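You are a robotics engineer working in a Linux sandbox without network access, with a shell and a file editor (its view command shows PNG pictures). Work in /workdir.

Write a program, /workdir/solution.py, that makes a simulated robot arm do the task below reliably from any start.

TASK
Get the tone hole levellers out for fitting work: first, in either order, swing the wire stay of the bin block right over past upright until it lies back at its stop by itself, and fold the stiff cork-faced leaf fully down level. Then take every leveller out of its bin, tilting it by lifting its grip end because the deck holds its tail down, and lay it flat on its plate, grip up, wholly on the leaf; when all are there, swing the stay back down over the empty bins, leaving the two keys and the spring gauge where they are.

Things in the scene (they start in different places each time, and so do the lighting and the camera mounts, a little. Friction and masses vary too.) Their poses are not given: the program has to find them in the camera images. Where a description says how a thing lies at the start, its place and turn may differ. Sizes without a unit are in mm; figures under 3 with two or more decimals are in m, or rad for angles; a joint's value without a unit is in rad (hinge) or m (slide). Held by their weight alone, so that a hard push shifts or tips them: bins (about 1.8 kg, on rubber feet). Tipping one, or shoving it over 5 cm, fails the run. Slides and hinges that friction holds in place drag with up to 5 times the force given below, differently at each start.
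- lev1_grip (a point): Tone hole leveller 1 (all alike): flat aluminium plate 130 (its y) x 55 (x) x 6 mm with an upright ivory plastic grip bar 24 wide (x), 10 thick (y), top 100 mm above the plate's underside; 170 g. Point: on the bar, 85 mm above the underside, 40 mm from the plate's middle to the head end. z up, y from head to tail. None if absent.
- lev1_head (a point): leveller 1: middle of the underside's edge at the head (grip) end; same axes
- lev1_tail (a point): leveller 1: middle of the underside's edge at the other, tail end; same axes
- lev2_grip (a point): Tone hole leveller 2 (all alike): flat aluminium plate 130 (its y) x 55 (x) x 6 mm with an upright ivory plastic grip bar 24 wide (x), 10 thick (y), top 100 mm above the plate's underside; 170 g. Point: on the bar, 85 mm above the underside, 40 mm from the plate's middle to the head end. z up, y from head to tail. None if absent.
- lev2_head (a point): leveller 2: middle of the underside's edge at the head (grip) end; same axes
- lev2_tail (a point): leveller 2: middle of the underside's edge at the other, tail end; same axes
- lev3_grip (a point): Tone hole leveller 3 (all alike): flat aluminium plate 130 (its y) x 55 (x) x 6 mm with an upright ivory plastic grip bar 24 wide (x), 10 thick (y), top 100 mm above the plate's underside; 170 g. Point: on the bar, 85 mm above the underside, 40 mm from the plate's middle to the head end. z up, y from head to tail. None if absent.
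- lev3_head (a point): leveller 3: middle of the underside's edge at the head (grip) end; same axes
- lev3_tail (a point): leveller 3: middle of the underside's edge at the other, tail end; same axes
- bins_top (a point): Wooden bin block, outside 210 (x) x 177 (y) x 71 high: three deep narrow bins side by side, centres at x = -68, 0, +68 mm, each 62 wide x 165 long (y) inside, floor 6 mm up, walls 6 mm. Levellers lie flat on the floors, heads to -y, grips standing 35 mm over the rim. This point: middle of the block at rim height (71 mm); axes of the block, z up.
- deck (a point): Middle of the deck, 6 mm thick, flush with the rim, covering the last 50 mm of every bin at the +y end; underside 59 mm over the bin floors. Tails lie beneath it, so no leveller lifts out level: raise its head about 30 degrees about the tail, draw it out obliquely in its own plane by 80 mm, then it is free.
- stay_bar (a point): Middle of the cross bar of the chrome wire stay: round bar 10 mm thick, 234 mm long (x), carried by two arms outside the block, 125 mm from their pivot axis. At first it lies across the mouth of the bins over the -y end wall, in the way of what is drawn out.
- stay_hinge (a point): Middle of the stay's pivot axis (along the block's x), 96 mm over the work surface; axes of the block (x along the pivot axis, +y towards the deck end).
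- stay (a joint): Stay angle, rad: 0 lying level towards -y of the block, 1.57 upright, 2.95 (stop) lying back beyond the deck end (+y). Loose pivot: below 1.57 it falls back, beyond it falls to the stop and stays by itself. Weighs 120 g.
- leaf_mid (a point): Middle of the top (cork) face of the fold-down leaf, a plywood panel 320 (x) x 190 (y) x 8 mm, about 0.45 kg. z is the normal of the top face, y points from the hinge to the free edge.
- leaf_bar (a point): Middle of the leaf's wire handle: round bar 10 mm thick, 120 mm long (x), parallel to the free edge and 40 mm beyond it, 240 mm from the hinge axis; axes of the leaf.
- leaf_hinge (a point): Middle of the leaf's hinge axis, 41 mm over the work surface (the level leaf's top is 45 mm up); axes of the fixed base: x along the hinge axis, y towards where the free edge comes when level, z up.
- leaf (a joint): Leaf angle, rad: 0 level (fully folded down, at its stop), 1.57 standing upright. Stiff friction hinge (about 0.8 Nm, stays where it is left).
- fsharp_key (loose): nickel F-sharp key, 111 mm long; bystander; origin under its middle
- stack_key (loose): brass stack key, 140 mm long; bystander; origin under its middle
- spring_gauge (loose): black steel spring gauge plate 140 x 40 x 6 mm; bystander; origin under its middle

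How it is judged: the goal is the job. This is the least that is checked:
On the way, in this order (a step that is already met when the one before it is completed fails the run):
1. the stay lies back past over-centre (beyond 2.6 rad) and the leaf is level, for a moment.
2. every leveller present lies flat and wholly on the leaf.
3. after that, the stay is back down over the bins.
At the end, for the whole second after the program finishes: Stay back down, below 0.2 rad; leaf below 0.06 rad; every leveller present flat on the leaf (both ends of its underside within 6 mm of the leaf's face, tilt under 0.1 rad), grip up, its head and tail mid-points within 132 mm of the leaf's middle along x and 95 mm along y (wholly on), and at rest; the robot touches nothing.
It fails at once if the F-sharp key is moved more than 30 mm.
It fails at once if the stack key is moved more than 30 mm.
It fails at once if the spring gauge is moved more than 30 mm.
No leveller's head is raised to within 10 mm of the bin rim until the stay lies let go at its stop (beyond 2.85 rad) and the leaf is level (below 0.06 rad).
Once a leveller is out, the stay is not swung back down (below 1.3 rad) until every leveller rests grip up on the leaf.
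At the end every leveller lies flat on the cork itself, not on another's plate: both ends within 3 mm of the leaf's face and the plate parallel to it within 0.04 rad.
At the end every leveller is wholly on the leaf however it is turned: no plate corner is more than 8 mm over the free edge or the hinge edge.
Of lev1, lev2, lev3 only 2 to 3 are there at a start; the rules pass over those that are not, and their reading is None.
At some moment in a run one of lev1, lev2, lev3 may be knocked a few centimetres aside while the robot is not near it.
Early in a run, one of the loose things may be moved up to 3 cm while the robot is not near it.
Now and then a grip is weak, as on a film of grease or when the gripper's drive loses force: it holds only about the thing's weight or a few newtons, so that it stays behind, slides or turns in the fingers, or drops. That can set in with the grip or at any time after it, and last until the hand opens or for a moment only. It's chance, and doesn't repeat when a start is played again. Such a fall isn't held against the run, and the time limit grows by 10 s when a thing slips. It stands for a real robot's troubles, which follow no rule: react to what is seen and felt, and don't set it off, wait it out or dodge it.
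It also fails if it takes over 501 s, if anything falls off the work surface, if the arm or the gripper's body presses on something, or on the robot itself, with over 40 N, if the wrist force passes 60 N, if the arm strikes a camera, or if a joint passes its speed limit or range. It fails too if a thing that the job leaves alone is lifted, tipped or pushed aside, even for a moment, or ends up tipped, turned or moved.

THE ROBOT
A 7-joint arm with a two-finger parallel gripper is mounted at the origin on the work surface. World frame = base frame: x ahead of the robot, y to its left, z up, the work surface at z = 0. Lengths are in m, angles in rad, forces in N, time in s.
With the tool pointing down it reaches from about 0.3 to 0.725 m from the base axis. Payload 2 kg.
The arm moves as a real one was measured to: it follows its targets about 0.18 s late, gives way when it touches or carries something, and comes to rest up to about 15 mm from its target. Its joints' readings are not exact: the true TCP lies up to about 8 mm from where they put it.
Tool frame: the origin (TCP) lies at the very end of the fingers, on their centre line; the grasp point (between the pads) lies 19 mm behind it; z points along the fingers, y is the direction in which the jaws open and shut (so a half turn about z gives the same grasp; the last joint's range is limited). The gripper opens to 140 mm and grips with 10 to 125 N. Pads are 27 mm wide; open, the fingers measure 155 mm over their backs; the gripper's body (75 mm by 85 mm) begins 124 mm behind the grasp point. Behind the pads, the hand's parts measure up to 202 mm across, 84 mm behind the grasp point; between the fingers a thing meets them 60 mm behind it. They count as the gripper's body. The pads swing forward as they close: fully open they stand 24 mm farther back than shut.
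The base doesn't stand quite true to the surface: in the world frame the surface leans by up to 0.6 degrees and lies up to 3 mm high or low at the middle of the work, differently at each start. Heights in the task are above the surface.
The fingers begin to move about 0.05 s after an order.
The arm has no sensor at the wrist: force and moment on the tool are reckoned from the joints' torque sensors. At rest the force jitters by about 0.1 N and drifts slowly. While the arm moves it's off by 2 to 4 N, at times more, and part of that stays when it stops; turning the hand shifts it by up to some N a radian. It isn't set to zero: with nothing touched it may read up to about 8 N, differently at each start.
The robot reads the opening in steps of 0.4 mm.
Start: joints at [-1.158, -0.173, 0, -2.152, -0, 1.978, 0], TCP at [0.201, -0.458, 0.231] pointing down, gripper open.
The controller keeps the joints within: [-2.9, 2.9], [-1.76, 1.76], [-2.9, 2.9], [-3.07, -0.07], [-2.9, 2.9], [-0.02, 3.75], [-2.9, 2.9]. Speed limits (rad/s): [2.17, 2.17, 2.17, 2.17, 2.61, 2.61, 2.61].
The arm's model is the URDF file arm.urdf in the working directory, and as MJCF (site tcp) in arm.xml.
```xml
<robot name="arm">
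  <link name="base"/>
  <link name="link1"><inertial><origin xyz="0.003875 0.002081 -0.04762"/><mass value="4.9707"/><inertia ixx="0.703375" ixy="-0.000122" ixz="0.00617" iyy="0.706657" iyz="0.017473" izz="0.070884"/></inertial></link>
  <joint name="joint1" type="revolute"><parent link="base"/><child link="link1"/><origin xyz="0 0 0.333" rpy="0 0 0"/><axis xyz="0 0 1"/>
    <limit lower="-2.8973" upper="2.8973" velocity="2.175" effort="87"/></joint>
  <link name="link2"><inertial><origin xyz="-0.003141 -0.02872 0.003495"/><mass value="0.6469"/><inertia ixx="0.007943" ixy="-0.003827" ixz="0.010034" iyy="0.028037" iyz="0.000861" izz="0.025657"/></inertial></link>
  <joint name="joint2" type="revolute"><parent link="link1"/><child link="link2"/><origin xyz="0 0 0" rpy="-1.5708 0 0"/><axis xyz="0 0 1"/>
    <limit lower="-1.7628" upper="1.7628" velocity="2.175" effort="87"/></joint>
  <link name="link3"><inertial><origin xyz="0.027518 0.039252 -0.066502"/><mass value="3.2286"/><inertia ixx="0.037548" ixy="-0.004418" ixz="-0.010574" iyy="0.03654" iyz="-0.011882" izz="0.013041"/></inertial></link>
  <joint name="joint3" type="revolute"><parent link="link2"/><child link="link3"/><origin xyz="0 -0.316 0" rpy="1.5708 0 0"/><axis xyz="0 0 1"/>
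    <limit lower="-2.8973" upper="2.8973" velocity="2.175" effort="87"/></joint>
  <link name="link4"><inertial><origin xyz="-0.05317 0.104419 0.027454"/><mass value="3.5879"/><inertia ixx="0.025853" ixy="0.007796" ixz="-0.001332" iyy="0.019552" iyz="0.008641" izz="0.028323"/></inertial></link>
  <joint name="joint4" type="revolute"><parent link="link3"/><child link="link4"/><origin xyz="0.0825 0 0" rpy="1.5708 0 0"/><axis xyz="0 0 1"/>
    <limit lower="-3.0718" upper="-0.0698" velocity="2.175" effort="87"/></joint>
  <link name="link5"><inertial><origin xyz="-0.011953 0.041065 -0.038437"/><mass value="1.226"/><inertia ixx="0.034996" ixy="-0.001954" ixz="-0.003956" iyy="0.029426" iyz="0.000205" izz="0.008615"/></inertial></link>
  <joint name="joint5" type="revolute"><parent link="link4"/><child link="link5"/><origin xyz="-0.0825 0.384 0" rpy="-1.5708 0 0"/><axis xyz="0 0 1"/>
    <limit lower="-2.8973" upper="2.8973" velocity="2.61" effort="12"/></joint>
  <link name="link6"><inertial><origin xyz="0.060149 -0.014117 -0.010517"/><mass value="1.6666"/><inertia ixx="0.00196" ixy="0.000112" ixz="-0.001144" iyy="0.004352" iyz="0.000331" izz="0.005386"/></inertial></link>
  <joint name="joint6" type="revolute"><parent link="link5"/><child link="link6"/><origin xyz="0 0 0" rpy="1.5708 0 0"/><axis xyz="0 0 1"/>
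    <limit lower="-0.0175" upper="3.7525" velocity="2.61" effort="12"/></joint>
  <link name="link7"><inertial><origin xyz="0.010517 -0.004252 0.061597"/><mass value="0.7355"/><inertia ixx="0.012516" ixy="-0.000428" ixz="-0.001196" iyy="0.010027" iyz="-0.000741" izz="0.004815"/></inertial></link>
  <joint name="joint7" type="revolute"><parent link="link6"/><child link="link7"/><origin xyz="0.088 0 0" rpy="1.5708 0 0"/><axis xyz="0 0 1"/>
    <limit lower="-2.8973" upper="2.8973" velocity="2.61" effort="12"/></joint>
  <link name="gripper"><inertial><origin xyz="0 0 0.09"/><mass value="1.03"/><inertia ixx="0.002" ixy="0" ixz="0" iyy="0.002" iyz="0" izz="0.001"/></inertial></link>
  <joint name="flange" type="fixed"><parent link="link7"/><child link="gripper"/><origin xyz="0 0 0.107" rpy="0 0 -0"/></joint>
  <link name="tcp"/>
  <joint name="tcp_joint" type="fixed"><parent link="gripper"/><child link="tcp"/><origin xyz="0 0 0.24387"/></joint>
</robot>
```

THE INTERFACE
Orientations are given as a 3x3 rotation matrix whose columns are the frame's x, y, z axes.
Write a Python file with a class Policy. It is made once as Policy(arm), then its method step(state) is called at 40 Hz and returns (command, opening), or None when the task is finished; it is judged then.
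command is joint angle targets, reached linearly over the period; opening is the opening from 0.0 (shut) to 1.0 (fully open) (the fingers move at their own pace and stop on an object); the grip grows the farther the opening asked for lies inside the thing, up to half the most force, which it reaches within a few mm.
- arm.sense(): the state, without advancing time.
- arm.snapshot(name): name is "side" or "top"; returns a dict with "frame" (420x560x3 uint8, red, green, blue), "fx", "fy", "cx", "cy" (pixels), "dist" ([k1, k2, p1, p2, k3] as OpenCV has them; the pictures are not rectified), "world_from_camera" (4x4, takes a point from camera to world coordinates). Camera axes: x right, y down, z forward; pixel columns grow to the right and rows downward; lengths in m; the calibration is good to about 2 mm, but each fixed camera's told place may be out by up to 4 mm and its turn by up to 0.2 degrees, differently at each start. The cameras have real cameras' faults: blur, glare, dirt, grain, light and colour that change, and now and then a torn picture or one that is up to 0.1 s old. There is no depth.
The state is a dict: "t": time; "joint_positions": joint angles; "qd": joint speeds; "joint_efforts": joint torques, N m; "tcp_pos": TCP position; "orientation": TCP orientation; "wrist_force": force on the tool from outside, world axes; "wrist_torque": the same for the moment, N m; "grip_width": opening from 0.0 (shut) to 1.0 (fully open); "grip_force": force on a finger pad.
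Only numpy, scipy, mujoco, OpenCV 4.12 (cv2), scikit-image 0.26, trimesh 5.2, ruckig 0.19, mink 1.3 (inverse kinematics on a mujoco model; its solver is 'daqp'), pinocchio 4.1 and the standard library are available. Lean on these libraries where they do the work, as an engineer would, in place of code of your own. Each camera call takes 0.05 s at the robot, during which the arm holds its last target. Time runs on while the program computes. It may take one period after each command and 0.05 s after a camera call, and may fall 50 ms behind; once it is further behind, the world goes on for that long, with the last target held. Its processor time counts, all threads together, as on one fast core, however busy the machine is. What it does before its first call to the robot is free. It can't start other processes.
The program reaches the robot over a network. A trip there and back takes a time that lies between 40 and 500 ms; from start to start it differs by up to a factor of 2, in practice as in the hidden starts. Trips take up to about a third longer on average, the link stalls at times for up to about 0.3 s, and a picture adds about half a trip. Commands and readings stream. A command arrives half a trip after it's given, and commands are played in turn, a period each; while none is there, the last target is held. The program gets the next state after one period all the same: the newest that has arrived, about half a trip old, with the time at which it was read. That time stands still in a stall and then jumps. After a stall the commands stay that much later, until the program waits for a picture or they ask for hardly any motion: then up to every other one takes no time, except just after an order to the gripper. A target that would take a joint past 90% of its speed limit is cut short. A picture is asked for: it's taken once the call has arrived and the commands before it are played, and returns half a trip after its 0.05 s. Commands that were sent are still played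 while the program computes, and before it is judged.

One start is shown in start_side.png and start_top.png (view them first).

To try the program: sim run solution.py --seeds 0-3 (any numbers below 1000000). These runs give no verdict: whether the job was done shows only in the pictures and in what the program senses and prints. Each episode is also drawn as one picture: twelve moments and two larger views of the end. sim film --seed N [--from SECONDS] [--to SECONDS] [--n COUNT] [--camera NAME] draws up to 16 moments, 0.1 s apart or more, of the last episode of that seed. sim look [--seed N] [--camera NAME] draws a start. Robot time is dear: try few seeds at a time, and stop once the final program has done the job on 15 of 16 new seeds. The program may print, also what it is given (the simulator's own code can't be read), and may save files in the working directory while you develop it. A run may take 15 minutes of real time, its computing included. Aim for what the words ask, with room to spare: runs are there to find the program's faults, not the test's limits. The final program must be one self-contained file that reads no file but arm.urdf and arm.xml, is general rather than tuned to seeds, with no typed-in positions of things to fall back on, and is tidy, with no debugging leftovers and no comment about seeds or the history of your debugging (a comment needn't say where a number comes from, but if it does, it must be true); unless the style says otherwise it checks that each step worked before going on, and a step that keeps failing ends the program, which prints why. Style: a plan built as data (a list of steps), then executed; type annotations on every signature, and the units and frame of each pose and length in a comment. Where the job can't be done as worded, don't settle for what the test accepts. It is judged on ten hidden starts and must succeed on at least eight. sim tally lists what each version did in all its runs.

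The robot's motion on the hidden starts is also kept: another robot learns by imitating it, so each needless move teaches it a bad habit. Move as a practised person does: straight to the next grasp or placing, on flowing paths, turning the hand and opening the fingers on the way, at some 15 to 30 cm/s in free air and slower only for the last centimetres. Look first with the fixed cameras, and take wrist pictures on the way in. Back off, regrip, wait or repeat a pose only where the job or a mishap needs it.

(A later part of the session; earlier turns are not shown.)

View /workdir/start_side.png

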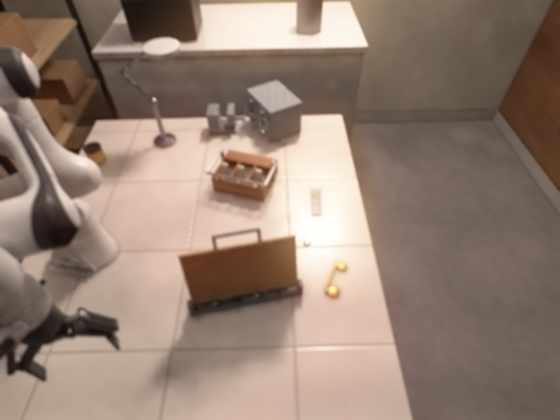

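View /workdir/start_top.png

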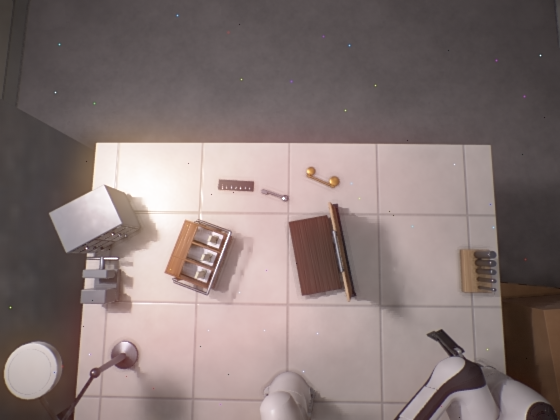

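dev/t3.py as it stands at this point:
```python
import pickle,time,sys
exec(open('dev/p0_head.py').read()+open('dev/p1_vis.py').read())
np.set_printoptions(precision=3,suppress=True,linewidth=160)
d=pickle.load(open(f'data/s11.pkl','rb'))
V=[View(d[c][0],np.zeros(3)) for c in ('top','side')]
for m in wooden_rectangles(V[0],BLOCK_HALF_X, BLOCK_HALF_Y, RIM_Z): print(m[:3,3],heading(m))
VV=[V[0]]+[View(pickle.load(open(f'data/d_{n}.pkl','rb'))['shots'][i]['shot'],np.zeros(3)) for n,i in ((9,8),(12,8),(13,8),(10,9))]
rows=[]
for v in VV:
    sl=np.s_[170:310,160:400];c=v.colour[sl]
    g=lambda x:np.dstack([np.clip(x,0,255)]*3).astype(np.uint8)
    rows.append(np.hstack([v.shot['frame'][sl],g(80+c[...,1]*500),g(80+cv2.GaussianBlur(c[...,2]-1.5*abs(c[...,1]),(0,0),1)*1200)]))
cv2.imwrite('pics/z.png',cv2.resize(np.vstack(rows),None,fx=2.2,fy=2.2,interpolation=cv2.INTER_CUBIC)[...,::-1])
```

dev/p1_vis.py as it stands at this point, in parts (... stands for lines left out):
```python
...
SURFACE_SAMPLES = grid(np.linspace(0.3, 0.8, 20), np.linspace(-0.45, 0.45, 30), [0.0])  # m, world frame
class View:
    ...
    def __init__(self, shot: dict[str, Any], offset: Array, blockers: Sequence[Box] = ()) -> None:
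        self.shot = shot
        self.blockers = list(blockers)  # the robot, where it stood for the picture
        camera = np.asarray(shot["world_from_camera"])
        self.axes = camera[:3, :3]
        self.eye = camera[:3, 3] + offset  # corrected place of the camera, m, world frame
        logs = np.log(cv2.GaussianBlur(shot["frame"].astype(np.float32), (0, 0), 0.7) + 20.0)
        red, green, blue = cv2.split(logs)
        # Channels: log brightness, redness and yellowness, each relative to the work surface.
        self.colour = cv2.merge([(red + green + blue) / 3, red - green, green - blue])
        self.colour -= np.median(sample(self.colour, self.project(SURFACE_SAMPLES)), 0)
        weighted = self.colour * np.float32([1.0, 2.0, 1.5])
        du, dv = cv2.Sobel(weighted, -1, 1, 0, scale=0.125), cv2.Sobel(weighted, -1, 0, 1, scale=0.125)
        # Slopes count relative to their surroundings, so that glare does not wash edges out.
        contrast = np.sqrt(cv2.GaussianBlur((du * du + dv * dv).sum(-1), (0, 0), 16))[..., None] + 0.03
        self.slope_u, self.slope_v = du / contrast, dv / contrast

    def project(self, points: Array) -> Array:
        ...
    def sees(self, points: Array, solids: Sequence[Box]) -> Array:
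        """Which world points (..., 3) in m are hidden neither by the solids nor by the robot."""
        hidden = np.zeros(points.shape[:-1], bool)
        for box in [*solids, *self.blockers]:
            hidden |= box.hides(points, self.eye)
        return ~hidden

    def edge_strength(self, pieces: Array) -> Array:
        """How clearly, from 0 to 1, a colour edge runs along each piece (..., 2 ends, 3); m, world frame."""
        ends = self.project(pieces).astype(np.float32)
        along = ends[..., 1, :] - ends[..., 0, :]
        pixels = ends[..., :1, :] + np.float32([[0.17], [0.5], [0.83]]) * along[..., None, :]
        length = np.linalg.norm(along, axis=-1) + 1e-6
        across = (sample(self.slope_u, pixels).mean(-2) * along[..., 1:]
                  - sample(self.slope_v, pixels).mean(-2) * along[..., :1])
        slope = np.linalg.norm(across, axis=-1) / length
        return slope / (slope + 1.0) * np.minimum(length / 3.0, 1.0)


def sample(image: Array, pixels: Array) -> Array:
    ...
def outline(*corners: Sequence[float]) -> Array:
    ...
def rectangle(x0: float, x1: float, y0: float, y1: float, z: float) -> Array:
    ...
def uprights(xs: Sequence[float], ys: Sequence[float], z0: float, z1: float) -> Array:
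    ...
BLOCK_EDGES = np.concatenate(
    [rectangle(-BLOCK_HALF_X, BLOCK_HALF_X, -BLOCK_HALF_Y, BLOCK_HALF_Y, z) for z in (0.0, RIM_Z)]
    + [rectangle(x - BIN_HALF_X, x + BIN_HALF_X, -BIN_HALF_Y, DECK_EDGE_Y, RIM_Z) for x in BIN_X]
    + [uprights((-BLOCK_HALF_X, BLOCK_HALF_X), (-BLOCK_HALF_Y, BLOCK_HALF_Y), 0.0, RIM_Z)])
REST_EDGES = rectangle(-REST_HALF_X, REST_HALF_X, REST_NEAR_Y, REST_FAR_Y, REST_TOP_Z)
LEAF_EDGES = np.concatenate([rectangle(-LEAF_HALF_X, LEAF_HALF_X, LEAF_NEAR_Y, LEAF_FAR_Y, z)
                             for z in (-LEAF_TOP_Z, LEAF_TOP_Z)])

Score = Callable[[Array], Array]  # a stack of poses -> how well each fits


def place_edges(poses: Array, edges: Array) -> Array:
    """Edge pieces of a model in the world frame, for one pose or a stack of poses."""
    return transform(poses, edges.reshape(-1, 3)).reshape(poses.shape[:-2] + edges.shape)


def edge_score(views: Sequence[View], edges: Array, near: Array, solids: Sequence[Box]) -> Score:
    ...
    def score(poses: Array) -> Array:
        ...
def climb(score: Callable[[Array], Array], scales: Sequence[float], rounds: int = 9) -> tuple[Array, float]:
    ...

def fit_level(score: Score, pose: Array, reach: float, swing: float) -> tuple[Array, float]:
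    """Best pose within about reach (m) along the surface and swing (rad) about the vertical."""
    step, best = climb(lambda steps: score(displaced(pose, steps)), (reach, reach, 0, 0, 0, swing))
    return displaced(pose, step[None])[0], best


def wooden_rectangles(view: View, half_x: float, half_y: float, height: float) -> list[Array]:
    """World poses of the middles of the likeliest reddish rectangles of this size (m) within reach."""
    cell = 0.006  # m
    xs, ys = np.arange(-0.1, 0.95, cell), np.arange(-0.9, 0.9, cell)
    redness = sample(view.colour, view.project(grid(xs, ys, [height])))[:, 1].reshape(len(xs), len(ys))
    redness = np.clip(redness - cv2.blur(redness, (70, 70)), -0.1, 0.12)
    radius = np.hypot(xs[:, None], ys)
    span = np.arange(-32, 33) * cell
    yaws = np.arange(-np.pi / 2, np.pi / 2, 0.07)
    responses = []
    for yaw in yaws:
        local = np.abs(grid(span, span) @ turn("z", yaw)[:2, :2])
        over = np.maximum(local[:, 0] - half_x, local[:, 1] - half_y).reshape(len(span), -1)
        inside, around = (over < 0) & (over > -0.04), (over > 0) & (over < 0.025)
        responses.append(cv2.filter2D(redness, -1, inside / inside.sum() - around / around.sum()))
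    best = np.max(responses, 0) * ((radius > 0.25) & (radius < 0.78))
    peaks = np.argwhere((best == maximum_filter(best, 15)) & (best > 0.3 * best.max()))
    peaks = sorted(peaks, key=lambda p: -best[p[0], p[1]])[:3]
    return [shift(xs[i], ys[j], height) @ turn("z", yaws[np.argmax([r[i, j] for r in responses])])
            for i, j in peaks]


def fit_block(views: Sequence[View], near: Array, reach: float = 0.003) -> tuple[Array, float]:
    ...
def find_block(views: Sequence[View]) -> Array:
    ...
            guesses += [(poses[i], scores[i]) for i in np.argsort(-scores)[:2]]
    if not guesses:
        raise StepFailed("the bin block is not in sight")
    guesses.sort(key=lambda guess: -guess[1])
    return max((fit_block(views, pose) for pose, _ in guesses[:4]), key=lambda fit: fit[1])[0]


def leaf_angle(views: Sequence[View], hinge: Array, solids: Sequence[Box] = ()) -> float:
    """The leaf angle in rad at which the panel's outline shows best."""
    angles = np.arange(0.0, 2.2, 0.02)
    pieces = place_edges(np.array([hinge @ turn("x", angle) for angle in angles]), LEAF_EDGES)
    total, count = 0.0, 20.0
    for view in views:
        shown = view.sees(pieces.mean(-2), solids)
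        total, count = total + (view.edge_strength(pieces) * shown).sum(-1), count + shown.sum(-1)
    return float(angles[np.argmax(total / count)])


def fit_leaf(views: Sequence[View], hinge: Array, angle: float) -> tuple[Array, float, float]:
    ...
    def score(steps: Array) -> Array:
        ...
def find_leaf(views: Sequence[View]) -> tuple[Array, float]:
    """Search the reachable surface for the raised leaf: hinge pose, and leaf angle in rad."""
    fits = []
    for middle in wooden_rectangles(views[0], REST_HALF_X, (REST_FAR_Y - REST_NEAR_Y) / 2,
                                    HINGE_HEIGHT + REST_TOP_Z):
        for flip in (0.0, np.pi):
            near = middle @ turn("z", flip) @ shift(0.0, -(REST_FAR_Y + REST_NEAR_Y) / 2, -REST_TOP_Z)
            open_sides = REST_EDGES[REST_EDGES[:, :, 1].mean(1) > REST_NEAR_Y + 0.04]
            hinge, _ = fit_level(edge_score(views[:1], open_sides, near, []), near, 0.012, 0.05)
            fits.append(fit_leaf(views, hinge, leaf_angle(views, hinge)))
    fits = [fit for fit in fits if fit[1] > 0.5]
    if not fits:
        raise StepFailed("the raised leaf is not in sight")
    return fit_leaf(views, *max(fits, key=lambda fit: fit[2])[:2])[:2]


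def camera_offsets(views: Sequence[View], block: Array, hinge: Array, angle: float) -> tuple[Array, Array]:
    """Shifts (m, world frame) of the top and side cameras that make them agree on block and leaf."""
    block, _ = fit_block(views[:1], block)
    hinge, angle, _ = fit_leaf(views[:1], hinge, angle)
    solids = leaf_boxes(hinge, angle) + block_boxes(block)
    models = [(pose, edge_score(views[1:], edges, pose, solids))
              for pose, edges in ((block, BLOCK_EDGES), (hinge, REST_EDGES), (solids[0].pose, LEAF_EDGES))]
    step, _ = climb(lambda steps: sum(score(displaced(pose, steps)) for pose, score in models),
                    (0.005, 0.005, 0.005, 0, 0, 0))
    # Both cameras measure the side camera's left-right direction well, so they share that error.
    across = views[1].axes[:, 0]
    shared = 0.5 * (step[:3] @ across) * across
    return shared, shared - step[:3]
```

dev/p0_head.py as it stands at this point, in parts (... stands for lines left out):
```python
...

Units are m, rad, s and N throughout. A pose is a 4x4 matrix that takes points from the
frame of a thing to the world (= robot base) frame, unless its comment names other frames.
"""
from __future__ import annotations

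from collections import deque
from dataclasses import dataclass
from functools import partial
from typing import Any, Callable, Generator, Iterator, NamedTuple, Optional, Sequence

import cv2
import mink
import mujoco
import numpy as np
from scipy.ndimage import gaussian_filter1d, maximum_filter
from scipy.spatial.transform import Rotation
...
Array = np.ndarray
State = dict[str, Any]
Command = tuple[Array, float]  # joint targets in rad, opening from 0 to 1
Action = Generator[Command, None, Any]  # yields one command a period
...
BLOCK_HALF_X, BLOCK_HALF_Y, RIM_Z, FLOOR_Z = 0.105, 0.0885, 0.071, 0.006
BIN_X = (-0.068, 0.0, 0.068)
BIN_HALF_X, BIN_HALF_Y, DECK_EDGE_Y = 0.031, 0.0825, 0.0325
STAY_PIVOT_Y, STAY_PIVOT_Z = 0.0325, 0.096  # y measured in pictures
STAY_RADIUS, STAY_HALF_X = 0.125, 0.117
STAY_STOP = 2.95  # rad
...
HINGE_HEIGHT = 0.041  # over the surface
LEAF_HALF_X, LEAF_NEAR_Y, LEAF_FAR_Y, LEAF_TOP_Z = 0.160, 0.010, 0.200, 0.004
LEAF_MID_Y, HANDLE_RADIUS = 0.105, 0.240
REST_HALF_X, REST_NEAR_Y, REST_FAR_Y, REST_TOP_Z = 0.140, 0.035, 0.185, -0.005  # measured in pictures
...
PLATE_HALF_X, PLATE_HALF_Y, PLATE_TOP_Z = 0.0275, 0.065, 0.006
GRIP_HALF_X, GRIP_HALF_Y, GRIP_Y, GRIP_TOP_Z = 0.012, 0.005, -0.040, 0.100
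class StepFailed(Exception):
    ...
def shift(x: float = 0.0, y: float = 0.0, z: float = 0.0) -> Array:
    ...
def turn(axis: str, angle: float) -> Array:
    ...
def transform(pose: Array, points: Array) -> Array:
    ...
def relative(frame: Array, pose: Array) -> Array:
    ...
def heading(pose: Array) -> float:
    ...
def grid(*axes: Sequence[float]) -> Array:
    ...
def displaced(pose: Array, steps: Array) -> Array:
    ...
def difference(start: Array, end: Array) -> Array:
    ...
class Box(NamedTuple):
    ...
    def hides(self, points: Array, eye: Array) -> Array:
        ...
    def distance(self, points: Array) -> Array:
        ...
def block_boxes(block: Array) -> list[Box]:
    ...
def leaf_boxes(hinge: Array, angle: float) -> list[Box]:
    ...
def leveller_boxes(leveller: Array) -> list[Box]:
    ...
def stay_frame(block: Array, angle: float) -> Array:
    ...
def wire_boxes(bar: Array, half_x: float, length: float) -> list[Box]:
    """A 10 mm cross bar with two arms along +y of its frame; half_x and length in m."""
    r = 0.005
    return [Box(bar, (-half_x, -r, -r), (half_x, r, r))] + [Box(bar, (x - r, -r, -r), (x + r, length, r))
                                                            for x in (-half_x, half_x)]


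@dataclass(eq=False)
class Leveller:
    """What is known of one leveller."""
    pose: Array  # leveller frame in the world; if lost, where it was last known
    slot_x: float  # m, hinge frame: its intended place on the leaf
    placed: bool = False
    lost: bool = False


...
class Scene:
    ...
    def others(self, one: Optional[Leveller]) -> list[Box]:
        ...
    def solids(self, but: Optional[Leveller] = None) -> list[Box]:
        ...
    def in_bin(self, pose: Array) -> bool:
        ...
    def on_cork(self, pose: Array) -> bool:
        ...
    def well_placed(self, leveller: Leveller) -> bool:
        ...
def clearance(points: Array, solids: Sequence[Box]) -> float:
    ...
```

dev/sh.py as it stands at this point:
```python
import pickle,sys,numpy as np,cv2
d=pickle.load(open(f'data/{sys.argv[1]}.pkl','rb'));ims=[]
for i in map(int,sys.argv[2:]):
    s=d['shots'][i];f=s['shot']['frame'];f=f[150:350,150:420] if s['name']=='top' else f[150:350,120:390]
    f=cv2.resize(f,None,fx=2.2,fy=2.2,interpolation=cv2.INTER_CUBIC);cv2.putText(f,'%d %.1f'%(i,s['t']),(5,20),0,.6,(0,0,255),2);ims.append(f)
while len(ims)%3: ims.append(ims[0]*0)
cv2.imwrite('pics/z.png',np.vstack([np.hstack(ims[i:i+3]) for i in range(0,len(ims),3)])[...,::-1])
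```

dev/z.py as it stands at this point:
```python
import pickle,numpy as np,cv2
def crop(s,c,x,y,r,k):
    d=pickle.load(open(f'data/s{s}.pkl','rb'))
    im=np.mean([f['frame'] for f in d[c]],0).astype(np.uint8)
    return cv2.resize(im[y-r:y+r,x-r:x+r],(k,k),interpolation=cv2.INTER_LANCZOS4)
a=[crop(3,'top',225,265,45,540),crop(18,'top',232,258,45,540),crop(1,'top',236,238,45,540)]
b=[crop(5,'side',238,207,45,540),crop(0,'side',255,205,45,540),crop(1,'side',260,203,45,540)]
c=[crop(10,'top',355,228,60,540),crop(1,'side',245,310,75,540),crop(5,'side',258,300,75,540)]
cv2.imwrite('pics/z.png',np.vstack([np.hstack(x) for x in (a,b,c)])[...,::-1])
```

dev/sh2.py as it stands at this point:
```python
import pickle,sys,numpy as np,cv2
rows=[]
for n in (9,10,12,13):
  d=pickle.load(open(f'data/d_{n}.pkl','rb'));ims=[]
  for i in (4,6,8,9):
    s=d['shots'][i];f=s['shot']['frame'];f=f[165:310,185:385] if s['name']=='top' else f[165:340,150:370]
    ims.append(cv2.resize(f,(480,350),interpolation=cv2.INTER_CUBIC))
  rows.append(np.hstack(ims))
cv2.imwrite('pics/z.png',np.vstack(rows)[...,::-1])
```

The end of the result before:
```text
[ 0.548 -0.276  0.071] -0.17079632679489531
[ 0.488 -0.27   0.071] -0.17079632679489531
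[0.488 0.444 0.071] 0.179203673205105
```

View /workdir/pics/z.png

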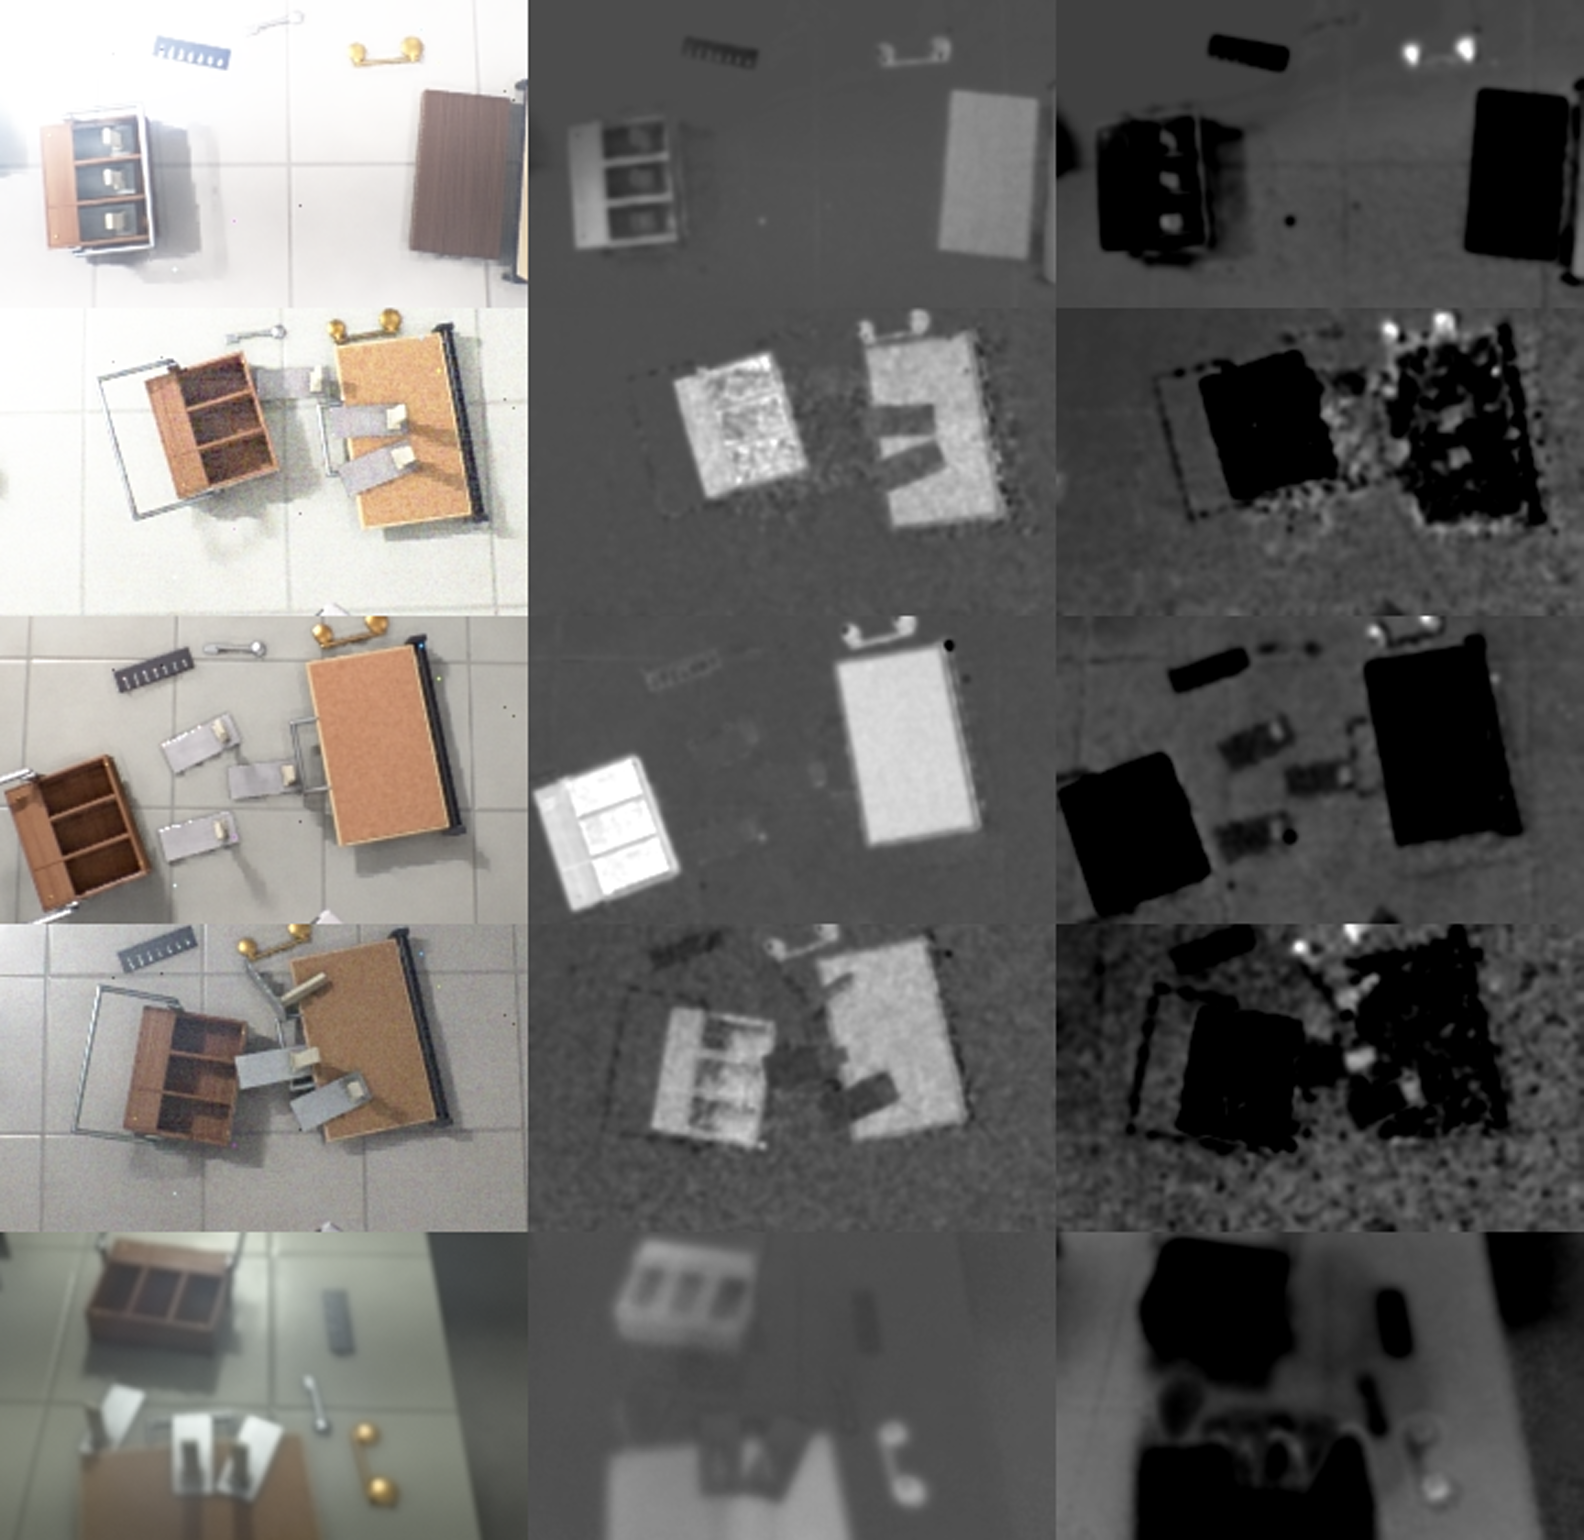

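```bash
cd /workdir; python3 - <<'E'
p='dev/p1_vis.py';s=open(p).read()
a=s.index('def wooden_rectangles');b=s.index('def leaf_angle')
s=s[:a]+'''def wooden_shapes(view: View, boxes: Sequence[Box], height: float) -> list[Array]:
    """The likeliest world poses, on the surface and within reach, of a wooden thing.

    The boxes stand about the origin; their cut just under height (m) is matched with the redness.
    """
    cell = 0.006  # m
    xs, ys = np.arange(0.0, 0.95, cell), np.arange(-0.9, 0.9, cell)
    wood = sample(view.wood, view.project(grid(xs, ys, [height]))).reshape(len(xs), len(ys))
    span = np.arange(-32, 33) * cell
    over = np.min([box.distance(grid(span, span, [height - 0.002])) for box in boxes], 0).reshape(65, 65)
    inside, around = over < 0.003, (over > 0.006) & (over < 0.025)
    template = np.float32(inside / inside.sum() - around / around.sum())
    yaws = np.arange(-np.pi, np.pi, 0.08)
    responses = np.array([
        cv2.filter2D(wood, -1, cv2.warpAffine(template, cv2.getRotationMatrix2D((32, 32), angle, 1), (65, 65)))
        for angle in np.degrees(yaws)])
    radius = np.hypot(xs[:, None], ys)
    best = responses.max(0) * ((radius > 0.25) & (radius < 0.78))
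    peaks = sorted(np.argwhere((best == maximum_filter(best, 15)) & (best > 0.15)), key=lambda p: -best[p[0], p[1]])
    return [shift(xs[i], ys[j]) @ turn("z", yaws[responses[:, i, j].argmax()]) for i, j in peaks]


def fit_block(top: View, near: Array, reach: float) -> tuple[Array, float]:
    """Block pose within about reach (m) of a guess, and its score."""
    score = edge_score([top], BLOCK_EDGES, near, block_boxes(near))
    span = np.arange(-reach, reach + 0.001, 0.003)
    poses = displaced(near, grid(span, span, [0], [0], [0], 8 * span[::2]))
    return fit_level(score, poses[np.argmax(score(poses))], 0.0015, 0.015)


def find_block(top: View) -> Array:
    """Search the reachable surface for the bin block."""
    fits = [fit_block(top, near, 0.012) for near in wooden_shapes(top, block_boxes(np.eye(4)), RIM_Z)[:6]]
    if not fits or max(score for _, score in fits) < BLOCK_SEEN:
        raise StepFailed("the bin block is not in sight")
    return max(fits, key=lambda fit: fit[1])[0]


def stay_angle(views: Sequence[View], block: Array) -> Optional[float]:
    """Which of its two resting angles (rad) the stay shows, or None if the robot hides too much."""
    pieces = place_edges(displaced(stay_frame(block, STAY_STOP), NUDGES), STAY_EDGES)
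    strengths = np.hstack([view.edge_strength(pieces).max(0)[view.sees(pieces[0].mean(1), [])] for view in views])
    if len(strengths) < len(STAY_EDGES) / 4:
        return None
    return STAY_STOP if np.median(strengths) > 0.3 else 0.0


'''+s[b:]
s=s.replace('''    for middle in wooden_rectangles(views[0], REST_HALF_X, (REST_FAR_Y - REST_NEAR_Y) / 2,
                                    HINGE_HEIGHT + REST_TOP_Z):''','''    half_y, height = (REST_FAR_Y - REST_NEAR_Y) / 2, HINGE_HEIGHT + REST_TOP_Z
    rest = Box(np.eye(4), (-REST_HALF_X, -half_y, 0.0), (REST_HALF_X, half_y, height))
    for middle in wooden_shapes(views[0], [rest], height)[:3]:''').replace("/ 2, -REST_TOP_Z)","/ 2, HINGE_HEIGHT)").replace("    block, _ = fit_block(views[:1], block)\n","")
s=s.replace('''        weighted = self.colour''','''        redness = cv2.GaussianBlur(self.colour[..., 1], (0, 0), 0.8)
        reddest = cv2.dilate(cv2.blur(redness, (7, 7)), np.ones((71, 71), np.uint8))
        self.wood = np.clip(2.2 * redness / np.maximum(reddest, 0.1) - 0.45, 0.0, 1.0)  # 1 on wood and cork
        weighted = self.colour''')
s=s.replace('''
Score = Callable''','''STAY_EDGES = np.concatenate([outline((-x, 0.06, 0), (-x, y, 0), (x, y, 0), (x, 0.06, 0))
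                             for x, y in ((STAY_HALF_X + 0.004, -0.005), (STAY_HALF_X - 0.004, 0.005))])
NUDGES = grid([0, -0.002, 0.002], [0, -0.002, 0.002], [0], [0], [0], [0])  # steps for displaced
BLOCK_SEEN = 35.0  # least edge score of the block in full view

Score = Callable''')
open(p,'w').write(s)
E
cat > dev/p2_lev.py <<'E'
# ------------------------------------------------------------------- finding levellers

LEVELLER_EDGES = np.concatenate([
    rectangle(-PLATE_HALF_X, PLATE_HALF_X, -PLATE_HALF_Y, PLATE_HALF_Y, 0.004),
    rectangle(-GRIP_HALF_X, GRIP_HALF_X, GRIP_Y - GRIP_HALF_Y, GRIP_Y + GRIP_HALF_Y, GRIP_TOP_Z),
    uprights((-GRIP_HALF_X, GRIP_HALF_X), (GRIP_Y - GRIP_HALF_Y, GRIP_Y + GRIP_HALF_Y), 0.02, GRIP_TOP_Z)])
PLATE_SAMPLES = grid([-0.016, 0.016], [-0.057, -0.015, 0.008, 0.031, 0.054], [0.004])  # m, leveller frame
GRIP_SAMPLES = grid([-0.005, 0.005], [GRIP_Y], [0.035, 0.055, 0.075, 0.092])  # m, leveller frame
LEVELLER_SEEN = 3.0  # least evidence for a leveller


def leveller_score(views: Sequence[View], near: Array, solids: Sequence[Box]) -> Score:
    """Evidence for a leveller close to the pose near: edges, no wood within them, a yellower grip."""
    sheet = Box(near, (-PLATE_HALF_X, -PLATE_HALF_Y, 0.003), (PLATE_HALF_X, PLATE_HALF_Y, 0.004))
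    middles = place_edges(near, LEVELLER_EDGES).mean(1)
    on_plate = LEVELLER_EDGES[:, 0, 2] < PLATE_TOP_Z
    shown = []
    for view in views:
        free = view.sees(middles, [*solids, leveller_boxes(near)[1]]) & (on_plate | ~sheet.hides(middles, view.eye))
        shown.append((view, LEVELLER_EDGES[free],
                      *(points[view.sees(transform(near, points), solids)] for points in (PLATE_SAMPLES, GRIP_SAMPLES))))

    def score(poses: Array) -> Array:
        total = np.zeros(len(poses))
        for view, edges, plate, grip in shown:
            if len(edges):
                total += (view.edge_strength(place_edges(poses, edges)) - 0.25).sum(-1)
            yellowness = []
            for points in filter(len, (plate, grip)):
                pixels = view.project(transform(poses, points))
                total -= 0.6 * sample(view.wood, pixels).sum(-1)
                yellowness.append((sample(view.colour, pixels) @ (0.0, -1.0, 1.0)).mean(-1))
            if len(yellowness) == 2:
                total += 1.5 * np.tanh((yellowness[1] - yellowness[0]) / 0.06)
        return total
    return score


def fit_in_bin(views: Sequence[View], block: Array, bin_x: float, solids: Sequence[Box]) -> tuple[Array, float]:
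    """World pose of, and evidence for, a leveller flat on the floor of the bin at bin_x (m, block frame)."""
    poses = np.array([block @ shift(bin_x + x, y, FLOOR_Z)
                      for x, y in grid([-0.002, 0.0, 0.002], np.linspace(-0.0175, 0.0175, 24))])
    scores = leveller_score(views, block @ shift(bin_x, 0.005, FLOOR_Z), solids)(poses)
    return poses[np.argmax(scores)], float(scores.max())


def find_levellers(views: Sequence[View], scene: Scene) -> list[Leveller]:
    """The levellers in the bins, each with a place on the leaf in the same left-to-right order."""
    fits = [fit_in_bin(views, scene.block, x, scene.solids()) for x in BIN_X]
    poses = [pose for pose, evidence in fits if evidence > LEVELLER_SEEN]
    if len(poses) < 2:
        raise StepFailed("fewer than two levellers show in the bins")
    poses.sort(key=lambda pose: relative(scene.hinge, pose)[0, 3])
    slots = (-0.088, 0.0, 0.088) if len(poses) == 3 else (-0.06, 0.06)  # m, hinge frame
    return [Leveller(pose, slot) for pose, slot in zip(poses, slots)]


def track(views: Sequence[View], scene: Scene, leveller: Leveller) -> tuple[Array, float]:
    """World pose of, and evidence for, a leveller that may have slid a few cm on what it stands on."""
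    solids = scene.solids(leveller)
    local = relative(scene.block, leveller.pose)
    if scene.in_bin(leveller.pose) and local[2, 2] > 0.99:
        return fit_in_bin(views, scene.block, min(BIN_X, key=lambda x: abs(x - local[0, 3])), solids)
    span = np.arange(-0.054, 0.055, 0.006)
    poses = displaced(leveller.pose, grid(span, span, [0], [0], [0], np.arange(-0.45, 0.46, 0.15)))
    for box in scene.others(leveller):
        poses = poses[box.distance(poses[:, :3, 3]) > 0.005]
    score = leveller_score(views, leveller.pose, solids)
    best = poses[np.argmax(score(poses))]
    return fit_level(leveller_score(views, best, solids), best, 0.003, 0.06)


class DropModel:
    """A rigid-body model of the scene that tells where a loose leveller can come to rest."""

    def __init__(self, solids: Sequence[Box]) -> None:
        plate, grip = leveller_boxes(np.eye(4))
        self.solids = solids
        self.model = mujoco.MjModel.from_xml_string(
            '<mujoco><option timestep="0.003"/><default><geom friction="0.6" solref="0.008 1"/></default>'
            f'<worldbody><geom type="plane" size="2 2 1"/>{"".join(self.geom(box, 0) for box in solids)}'
            f'<body><freejoint/>{self.geom(plate, 0.135)}{self.geom(grip, 0.035)}</body></worldbody></mujoco>')
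        self.data = mujoco.MjData(self.model)

    @staticmethod
    def geom(box: Box, mass: float) -> str:
        """MJCF for a box of a mass in kg."""
        values = {"pos": transform(box.pose, np.add(box.low, box.high)[None] / 2)[0],
                  "quat": Rotation.from_matrix(box.pose[:3, :3]).as_quat(scalar_first=True),
                  "size": np.subtract(box.high, box.low) / 2, "mass": [mass]}
        return '<geom type="box" ' + " ".join(f'{k}="{" ".join(map(str, v))}"' for k, v in values.items()) + "/>"

    def fall(self, pose: Array, velocity: Array) -> Array:
        """World pose of rest after a fall from a pose with a velocity (m/s, then rad/s)."""
        mujoco.mj_resetData(self.model, self.data)
        self.data.qpos[:] = *pose[:3, 3], *Rotation.from_matrix(pose[:3, :3]).as_quat(scalar_first=True)
        self.data.qvel[:] = velocity
        mujoco.mj_forward(self.model, self.data)
        while self.data.ncon and self.data.contact.dist.min() < -0.004:
            self.data.qpos[2] += 0.003
            mujoco.mj_forward(self.model, self.data)
        for _ in range(15):
            mujoco.mj_step(self.model, self.data, 25)
            if np.abs(self.data.qvel).max() < 0.02:
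                break
        rest = shift(*self.data.xpos[1])
        rest[:3, :3] = self.data.xmat[1].reshape(3, 3)
        return rest


def slide_to_edges(top: View, poses: Array) -> tuple[Array, Array]:
    """Each world pose of a leveller slid up to about 5 cm to where its outline shows best, and its score."""
    bins, reach = 12, 14  # edge directions; pixels
    maps = []
    for angle in np.arange(bins) * np.pi / bins:
        slope = np.linalg.norm(cv2.blur(top.slope_u * np.sin(angle) - top.slope_v * np.cos(angle), (3, 3)), axis=-1)
        maps.append(slope / (slope + 0.7) - 0.2)
    windows = np.lib.stride_tricks.sliding_window_view(np.float32([*maps, -0.6 * top.wood]),
                                                       (2 * reach + 1, 2 * reach + 1), axis=(1, 2))
    inner = np.vstack([PLATE_SAMPLES, GRIP_SAMPLES])
    slid, scores = poses.copy(), np.zeros(len(poses))
    for i, pose in enumerate(poses):
        ends = top.project(place_edges(pose, LEVELLER_EDGES))
        ends = ends[np.linalg.norm(ends[:, 1] - ends[:, 0], axis=1) > 2.5]
        du, dv = (ends[:, 1] - ends[:, 0]).T
        layers = np.r_[np.round(np.arctan2(dv, du) / np.pi * bins).astype(int) % bins, [bins] * len(inner)]
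        pixels = np.round(np.vstack([ends.mean(1), top.project(transform(pose, inner))])).astype(int) - reach
        u, v = np.clip(pixels, 0, (windows.shape[2] - 1, windows.shape[1] - 1)).T
        response = windows[layers, v, u].sum(0)
        row, column = np.unravel_index(response.argmax(), response.shape)
        per_metre = (top.project(pose[:3, 3] + 0.01 * np.eye(3)[:2]) - top.project(pose[:3, 3])).T / 0.01
        slid[i, :2, 3] += np.linalg.solve(per_metre, (column - reach, row - reach))
        scores[i] = response.max()
    return slid, scores


def search(views: Sequence[View], scene: Scene, leveller: Leveller) -> tuple[Array, float]:
    """World pose of, and evidence for, a leveller that fell from somewhere along its trail."""
    random = np.random.default_rng()
    solids = scene.solids(leveller)
    drops = DropModel(solids)
    trail = leveller.trail or [leveller.pose]
    rests = []
    for wildness in np.linspace(0.0, 1.0, 220) ** 2:
        start = trail[random.integers(len(trail))]
        scatter = random.normal(size=(2, 6)) * wildness * [(0.04, 0.04, 0.0, 0.8, 0.8, 0.9), (0.2, 0.2, 0, 5, 5, 5)]
        rests.append(drops.fall(displaced(start, scatter[:1])[0], scatter[1]))
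    yaws = grid([0], [0], [0], [0], [0], np.arange(-0.36, 0.37, 0.12))
    poses, scores = slide_to_edges(views[0], np.concatenate([displaced(rest, yaws) for rest in rests]))
    distinct: list[Array] = []
    for pose in poses[np.argsort(-scores)[:400]]:
        if len(distinct) < 20 and all(separation(pose, other) > 0.012 for other in distinct):
            distinct.append(pose)

    def settled(pose: Array) -> tuple[Array, float]:
        rest = drops.fall(pose, np.zeros(6))
        return fit_level(leveller_score(views, rest, solids), rest, 0.003, 0.04)

    def loosened(pose: Array) -> Array:
        score = leveller_score(views, pose, solids)
        step, _ = climb(lambda steps: score(displaced(pose, steps)), (0.004, 0.004, 0.008, 0.12, 0.12, 0.08))
        return displaced(pose, step[None])[0]
    fits = sorted(map(settled, distinct), key=lambda fit: -fit[1])[:5]
    fits += [settled(loosened(pose)) for pose in [*distinct[:5], *(pose for pose, _ in fits)]]
    return max(fits, key=lambda fit: fit[1])


def separation(one: Array, other: Array) -> float:
    """How far apart, in m, the farthest matching points of a leveller are at two poses."""
    return float(np.linalg.norm(transform(one - other, LEVELLER_EDGES[:, 0]), axis=1).max())


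E
python3 - <<'E'
p='/workdir/dev/p0_head.py';s=open(p).read()
s=s.replace("import dataclass","import dataclass, field").replace("if lost, where it was last known","if lost, where it last stood").replace("    lost: bool = False\n","    lost: bool = False\n    trail: list[Array] = field(default_factory=list)  # its last world poses in the hand\n")
open(p,'w').write(s)
p='/workdir/dev/p1_vis.py';s=open(p).read()
s=s.replace('''    def edge_strength(''','''    def changes_since(self, earlier: Sequence[View]) -> View:
        """A copy in which the edges that an earlier view of the same camera shares are faded."""
        def energy(du: Array, dv: Array) -> Array:
            return cv2.GaussianBlur((du * du + dv * dv).sum(-1), (0, 0), 1.0)
        own = energy(self.slope_u, self.slope_v) + 1e-6
        new = np.min([own] + [energy(self.slope_u - view.slope_u, self.slope_v - view.slope_v) for view in earlier], 0)
        weight = (0.15 + 0.85 * new / own)[..., None]
        faded = copy(self)
        faded.slope_u, faded.slope_v = self.slope_u * weight, self.slope_v * weight
        return faded

    def edge_strength(''')
open(p,'w').write(s)
E
sed -i 's/^from dataclasses/from copy import copy\n&/' dev/p0_head.py
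cat > dev/lib.py <<'E'
import pickle,time,sys
exec(''.join(open(f'dev/{n}.py').read() for n in ('p0_head','p1_vis','p2_lev','p3_arm')))
np.set_printoptions(precision=3,suppress=True,linewidth=180)
def init(a,b):
    V=[View(x,np.zeros(3)) for x in (a,b)]
    B=find_block(V[0]); H,an=find_leaf(V); off=camera_offsets(V,B,H,an)
    V=[View(x,o) for x,o in zip((a,b),off)]; B,sc=fit_block(V[0],B,.006); H,an,ls=fit_leaf(V[:1],H,an)
    return V,off,Scene(B,H,an,0.,[]),sc,ls
def draw(v,poses,edges=None,r=45,k=7):
    c=v.project(poses[0][:3,3]).astype(int)-r; im=cv2.resize(v.shot['frame'][c[1]:c[1]+2*r,c[0]:c[0]+2*r],None,fx=k,fy=k,interpolation=cv2.INTER_CUBIC)
    for p in poses:
        for e in (v.project(place_edges(p,LEVELLER_EDGES if edges is None else edges))-c+.5)*k: cv2.line(im,tuple(e[0].astype(int).tolist()),tuple(e[1].astype(int).tolist()),(255,0,255))
    return im
def save(ims,n):
    while len(ims)%n: ims.append(ims[0]*0)
    cv2.imwrite('pics/z.png',np.vstack([np.hstack(ims[i:i+n]) for i in range(0,len(ims),n)])[...,::-1])
E
cat > dev/t4.py <<'E'
exec(open('dev/lib.py').read())
for s in range(24):
    d=pickle.load(open(f'data/s{s}.pkl','rb')); t=time.time()
    V,off,S,sc,ls=init(d['top'][1],d['side'][1]); t=time.time()-t
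    f=[fit_in_bin(V,S.block,x,S.solids()) for x in BIN_X];g=[fit_in_bin(V[:1],S.block,x,S.solids()) for x in BIN_X]
    pc = place_edges(displaced(stay_frame(S.block, STAY_STOP), NUDGES), STAY_EDGES)
    print(s,S.block[:2,3],'%.2f'%heading(S.block),S.hinge[:2,3],'%.2f a%.2f sc%.0f %.0f t%.1f'%(heading(S.hinge),S.leaf,sc,ls,t),np.round([x[1] for x in f+g]),np.round([1e3*relative(S.block,x[0])[1,3] for x in f+g]),'%.2f'%np.median(V[0].edge_strength(pc).max(0)))
E
cat > dev/t5.py <<'E'
exec(open('dev/lib.py').read())
ims=[];r=Robot()
for n in (9,10,12,13):
    d=pickle.load(open(f'data/d_{n}.pkl','rb'));sh=d['shots']
    V,off,S,_,_=init(sh[0]['shot'],sh[1]['shot']);S.levellers=find_levellers(V,S);S.leaf=0;S.stay=2.95
    W=[]
    for i,x in enumerate(sh):
        r.joints=x['q'];r.opening=x['op'];W.append(View(x['shot'],off[i%2],r.boxes()))
    pc = place_edges(displaced(stay_frame(S.block, STAY_STOP), NUDGES), STAY_EDGES)
    print('stay',[(round(float(np.median(w.edge_strength(pc).max(0)[w.sees(pc[0].mean(1),[])])),2),int(w.sees(pc[0].mean(1),[]).sum())) for w in W[:6]],leaf_angle(W[2:3],S.hinge))
    for k,l in enumerate(S.levellers):
        i=4+2*k;l.trail=[d['info'][3][k]@np.linalg.inv(shift(0,-.04,.068)@DOWN)];t=time.time()
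        e0=track(W[i:i+2],S,l)[1]
        l.pose,e=search([W[i+j].changes_since(W[j:i:2]) for j in (0,1)],S,l);t1=time.time()
        p,e2=track(W[i:i+1],S,l)
        print(n,k,'%.1f %.1f t%.1f'%(e0,e,t1-t),l.pose[:3,3],l.pose[2,2],'track %.1f %.3f t%.2f'%(e2,separation(p,l.pose),time.time()-t1))
        ims+=[draw(w,[l.pose],r=36,k=4) for w in W[i:i+2]]
save(ims,6)
E
export OMP_NUM_THREADS=1; python3 dev/t4.py > dev/o4 2>&1 & python3 dev/t5.py; wait; cat dev/o4
```

View /workdir/pics/z.png

```text
0 [0.57  0.181] -0.38 [ 0.623 -0.351] -0.15 a1.52 sc52 61 t2.0 [  5.   3. -12.   3.   2.  -6.] [11. 13. 13. 11. 13. 14.] 0.05
1 [0.558 0.209] 0.36 [ 0.533 -0.289] -0.08 a1.74 sc63 62 t2.0 [  6. -16.   4.   3. -12.   1.] [  7. -17.  11.   5. -16.  10.] 0.03
2 [0.495 0.225] -0.37 [ 0.455 -0.41 ] 0.00 a1.62 sc55 60 t1.9 [2. 4. 5. 1. 2. 3.] [10. 10. 10.  8.  7.  7.] 0.09
Traceback (most recent call last):
  File "/workdir/dev/t4.py", line 4, in <module>
    V,off,S,sc,ls=init(d['top'][1],d['side'][1]); t=time.time()-t
                  ~~~~^^^^^^^^^^^^^^^^^^^^^^^^^^
  File "<string>", line 6, in init
  File "<string>", line 395, in find_block
StepFailed: the bin block is not in sight
Traceback (most recent call last):
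  File "/workdir/dev/t5.py", line 5, in <module>
    V,off,S,_,_=init(sh[0]['shot'],sh[1]['shot']);S.levellers=find_levellers(V,S);S.leaf=0;S.stay=2.95
                                                              ~~~~~~~~~~~~~~^^^^^
  File "<string>", line 514, in find_levellers
StepFailed: fewer than two levellers show in the bins
```

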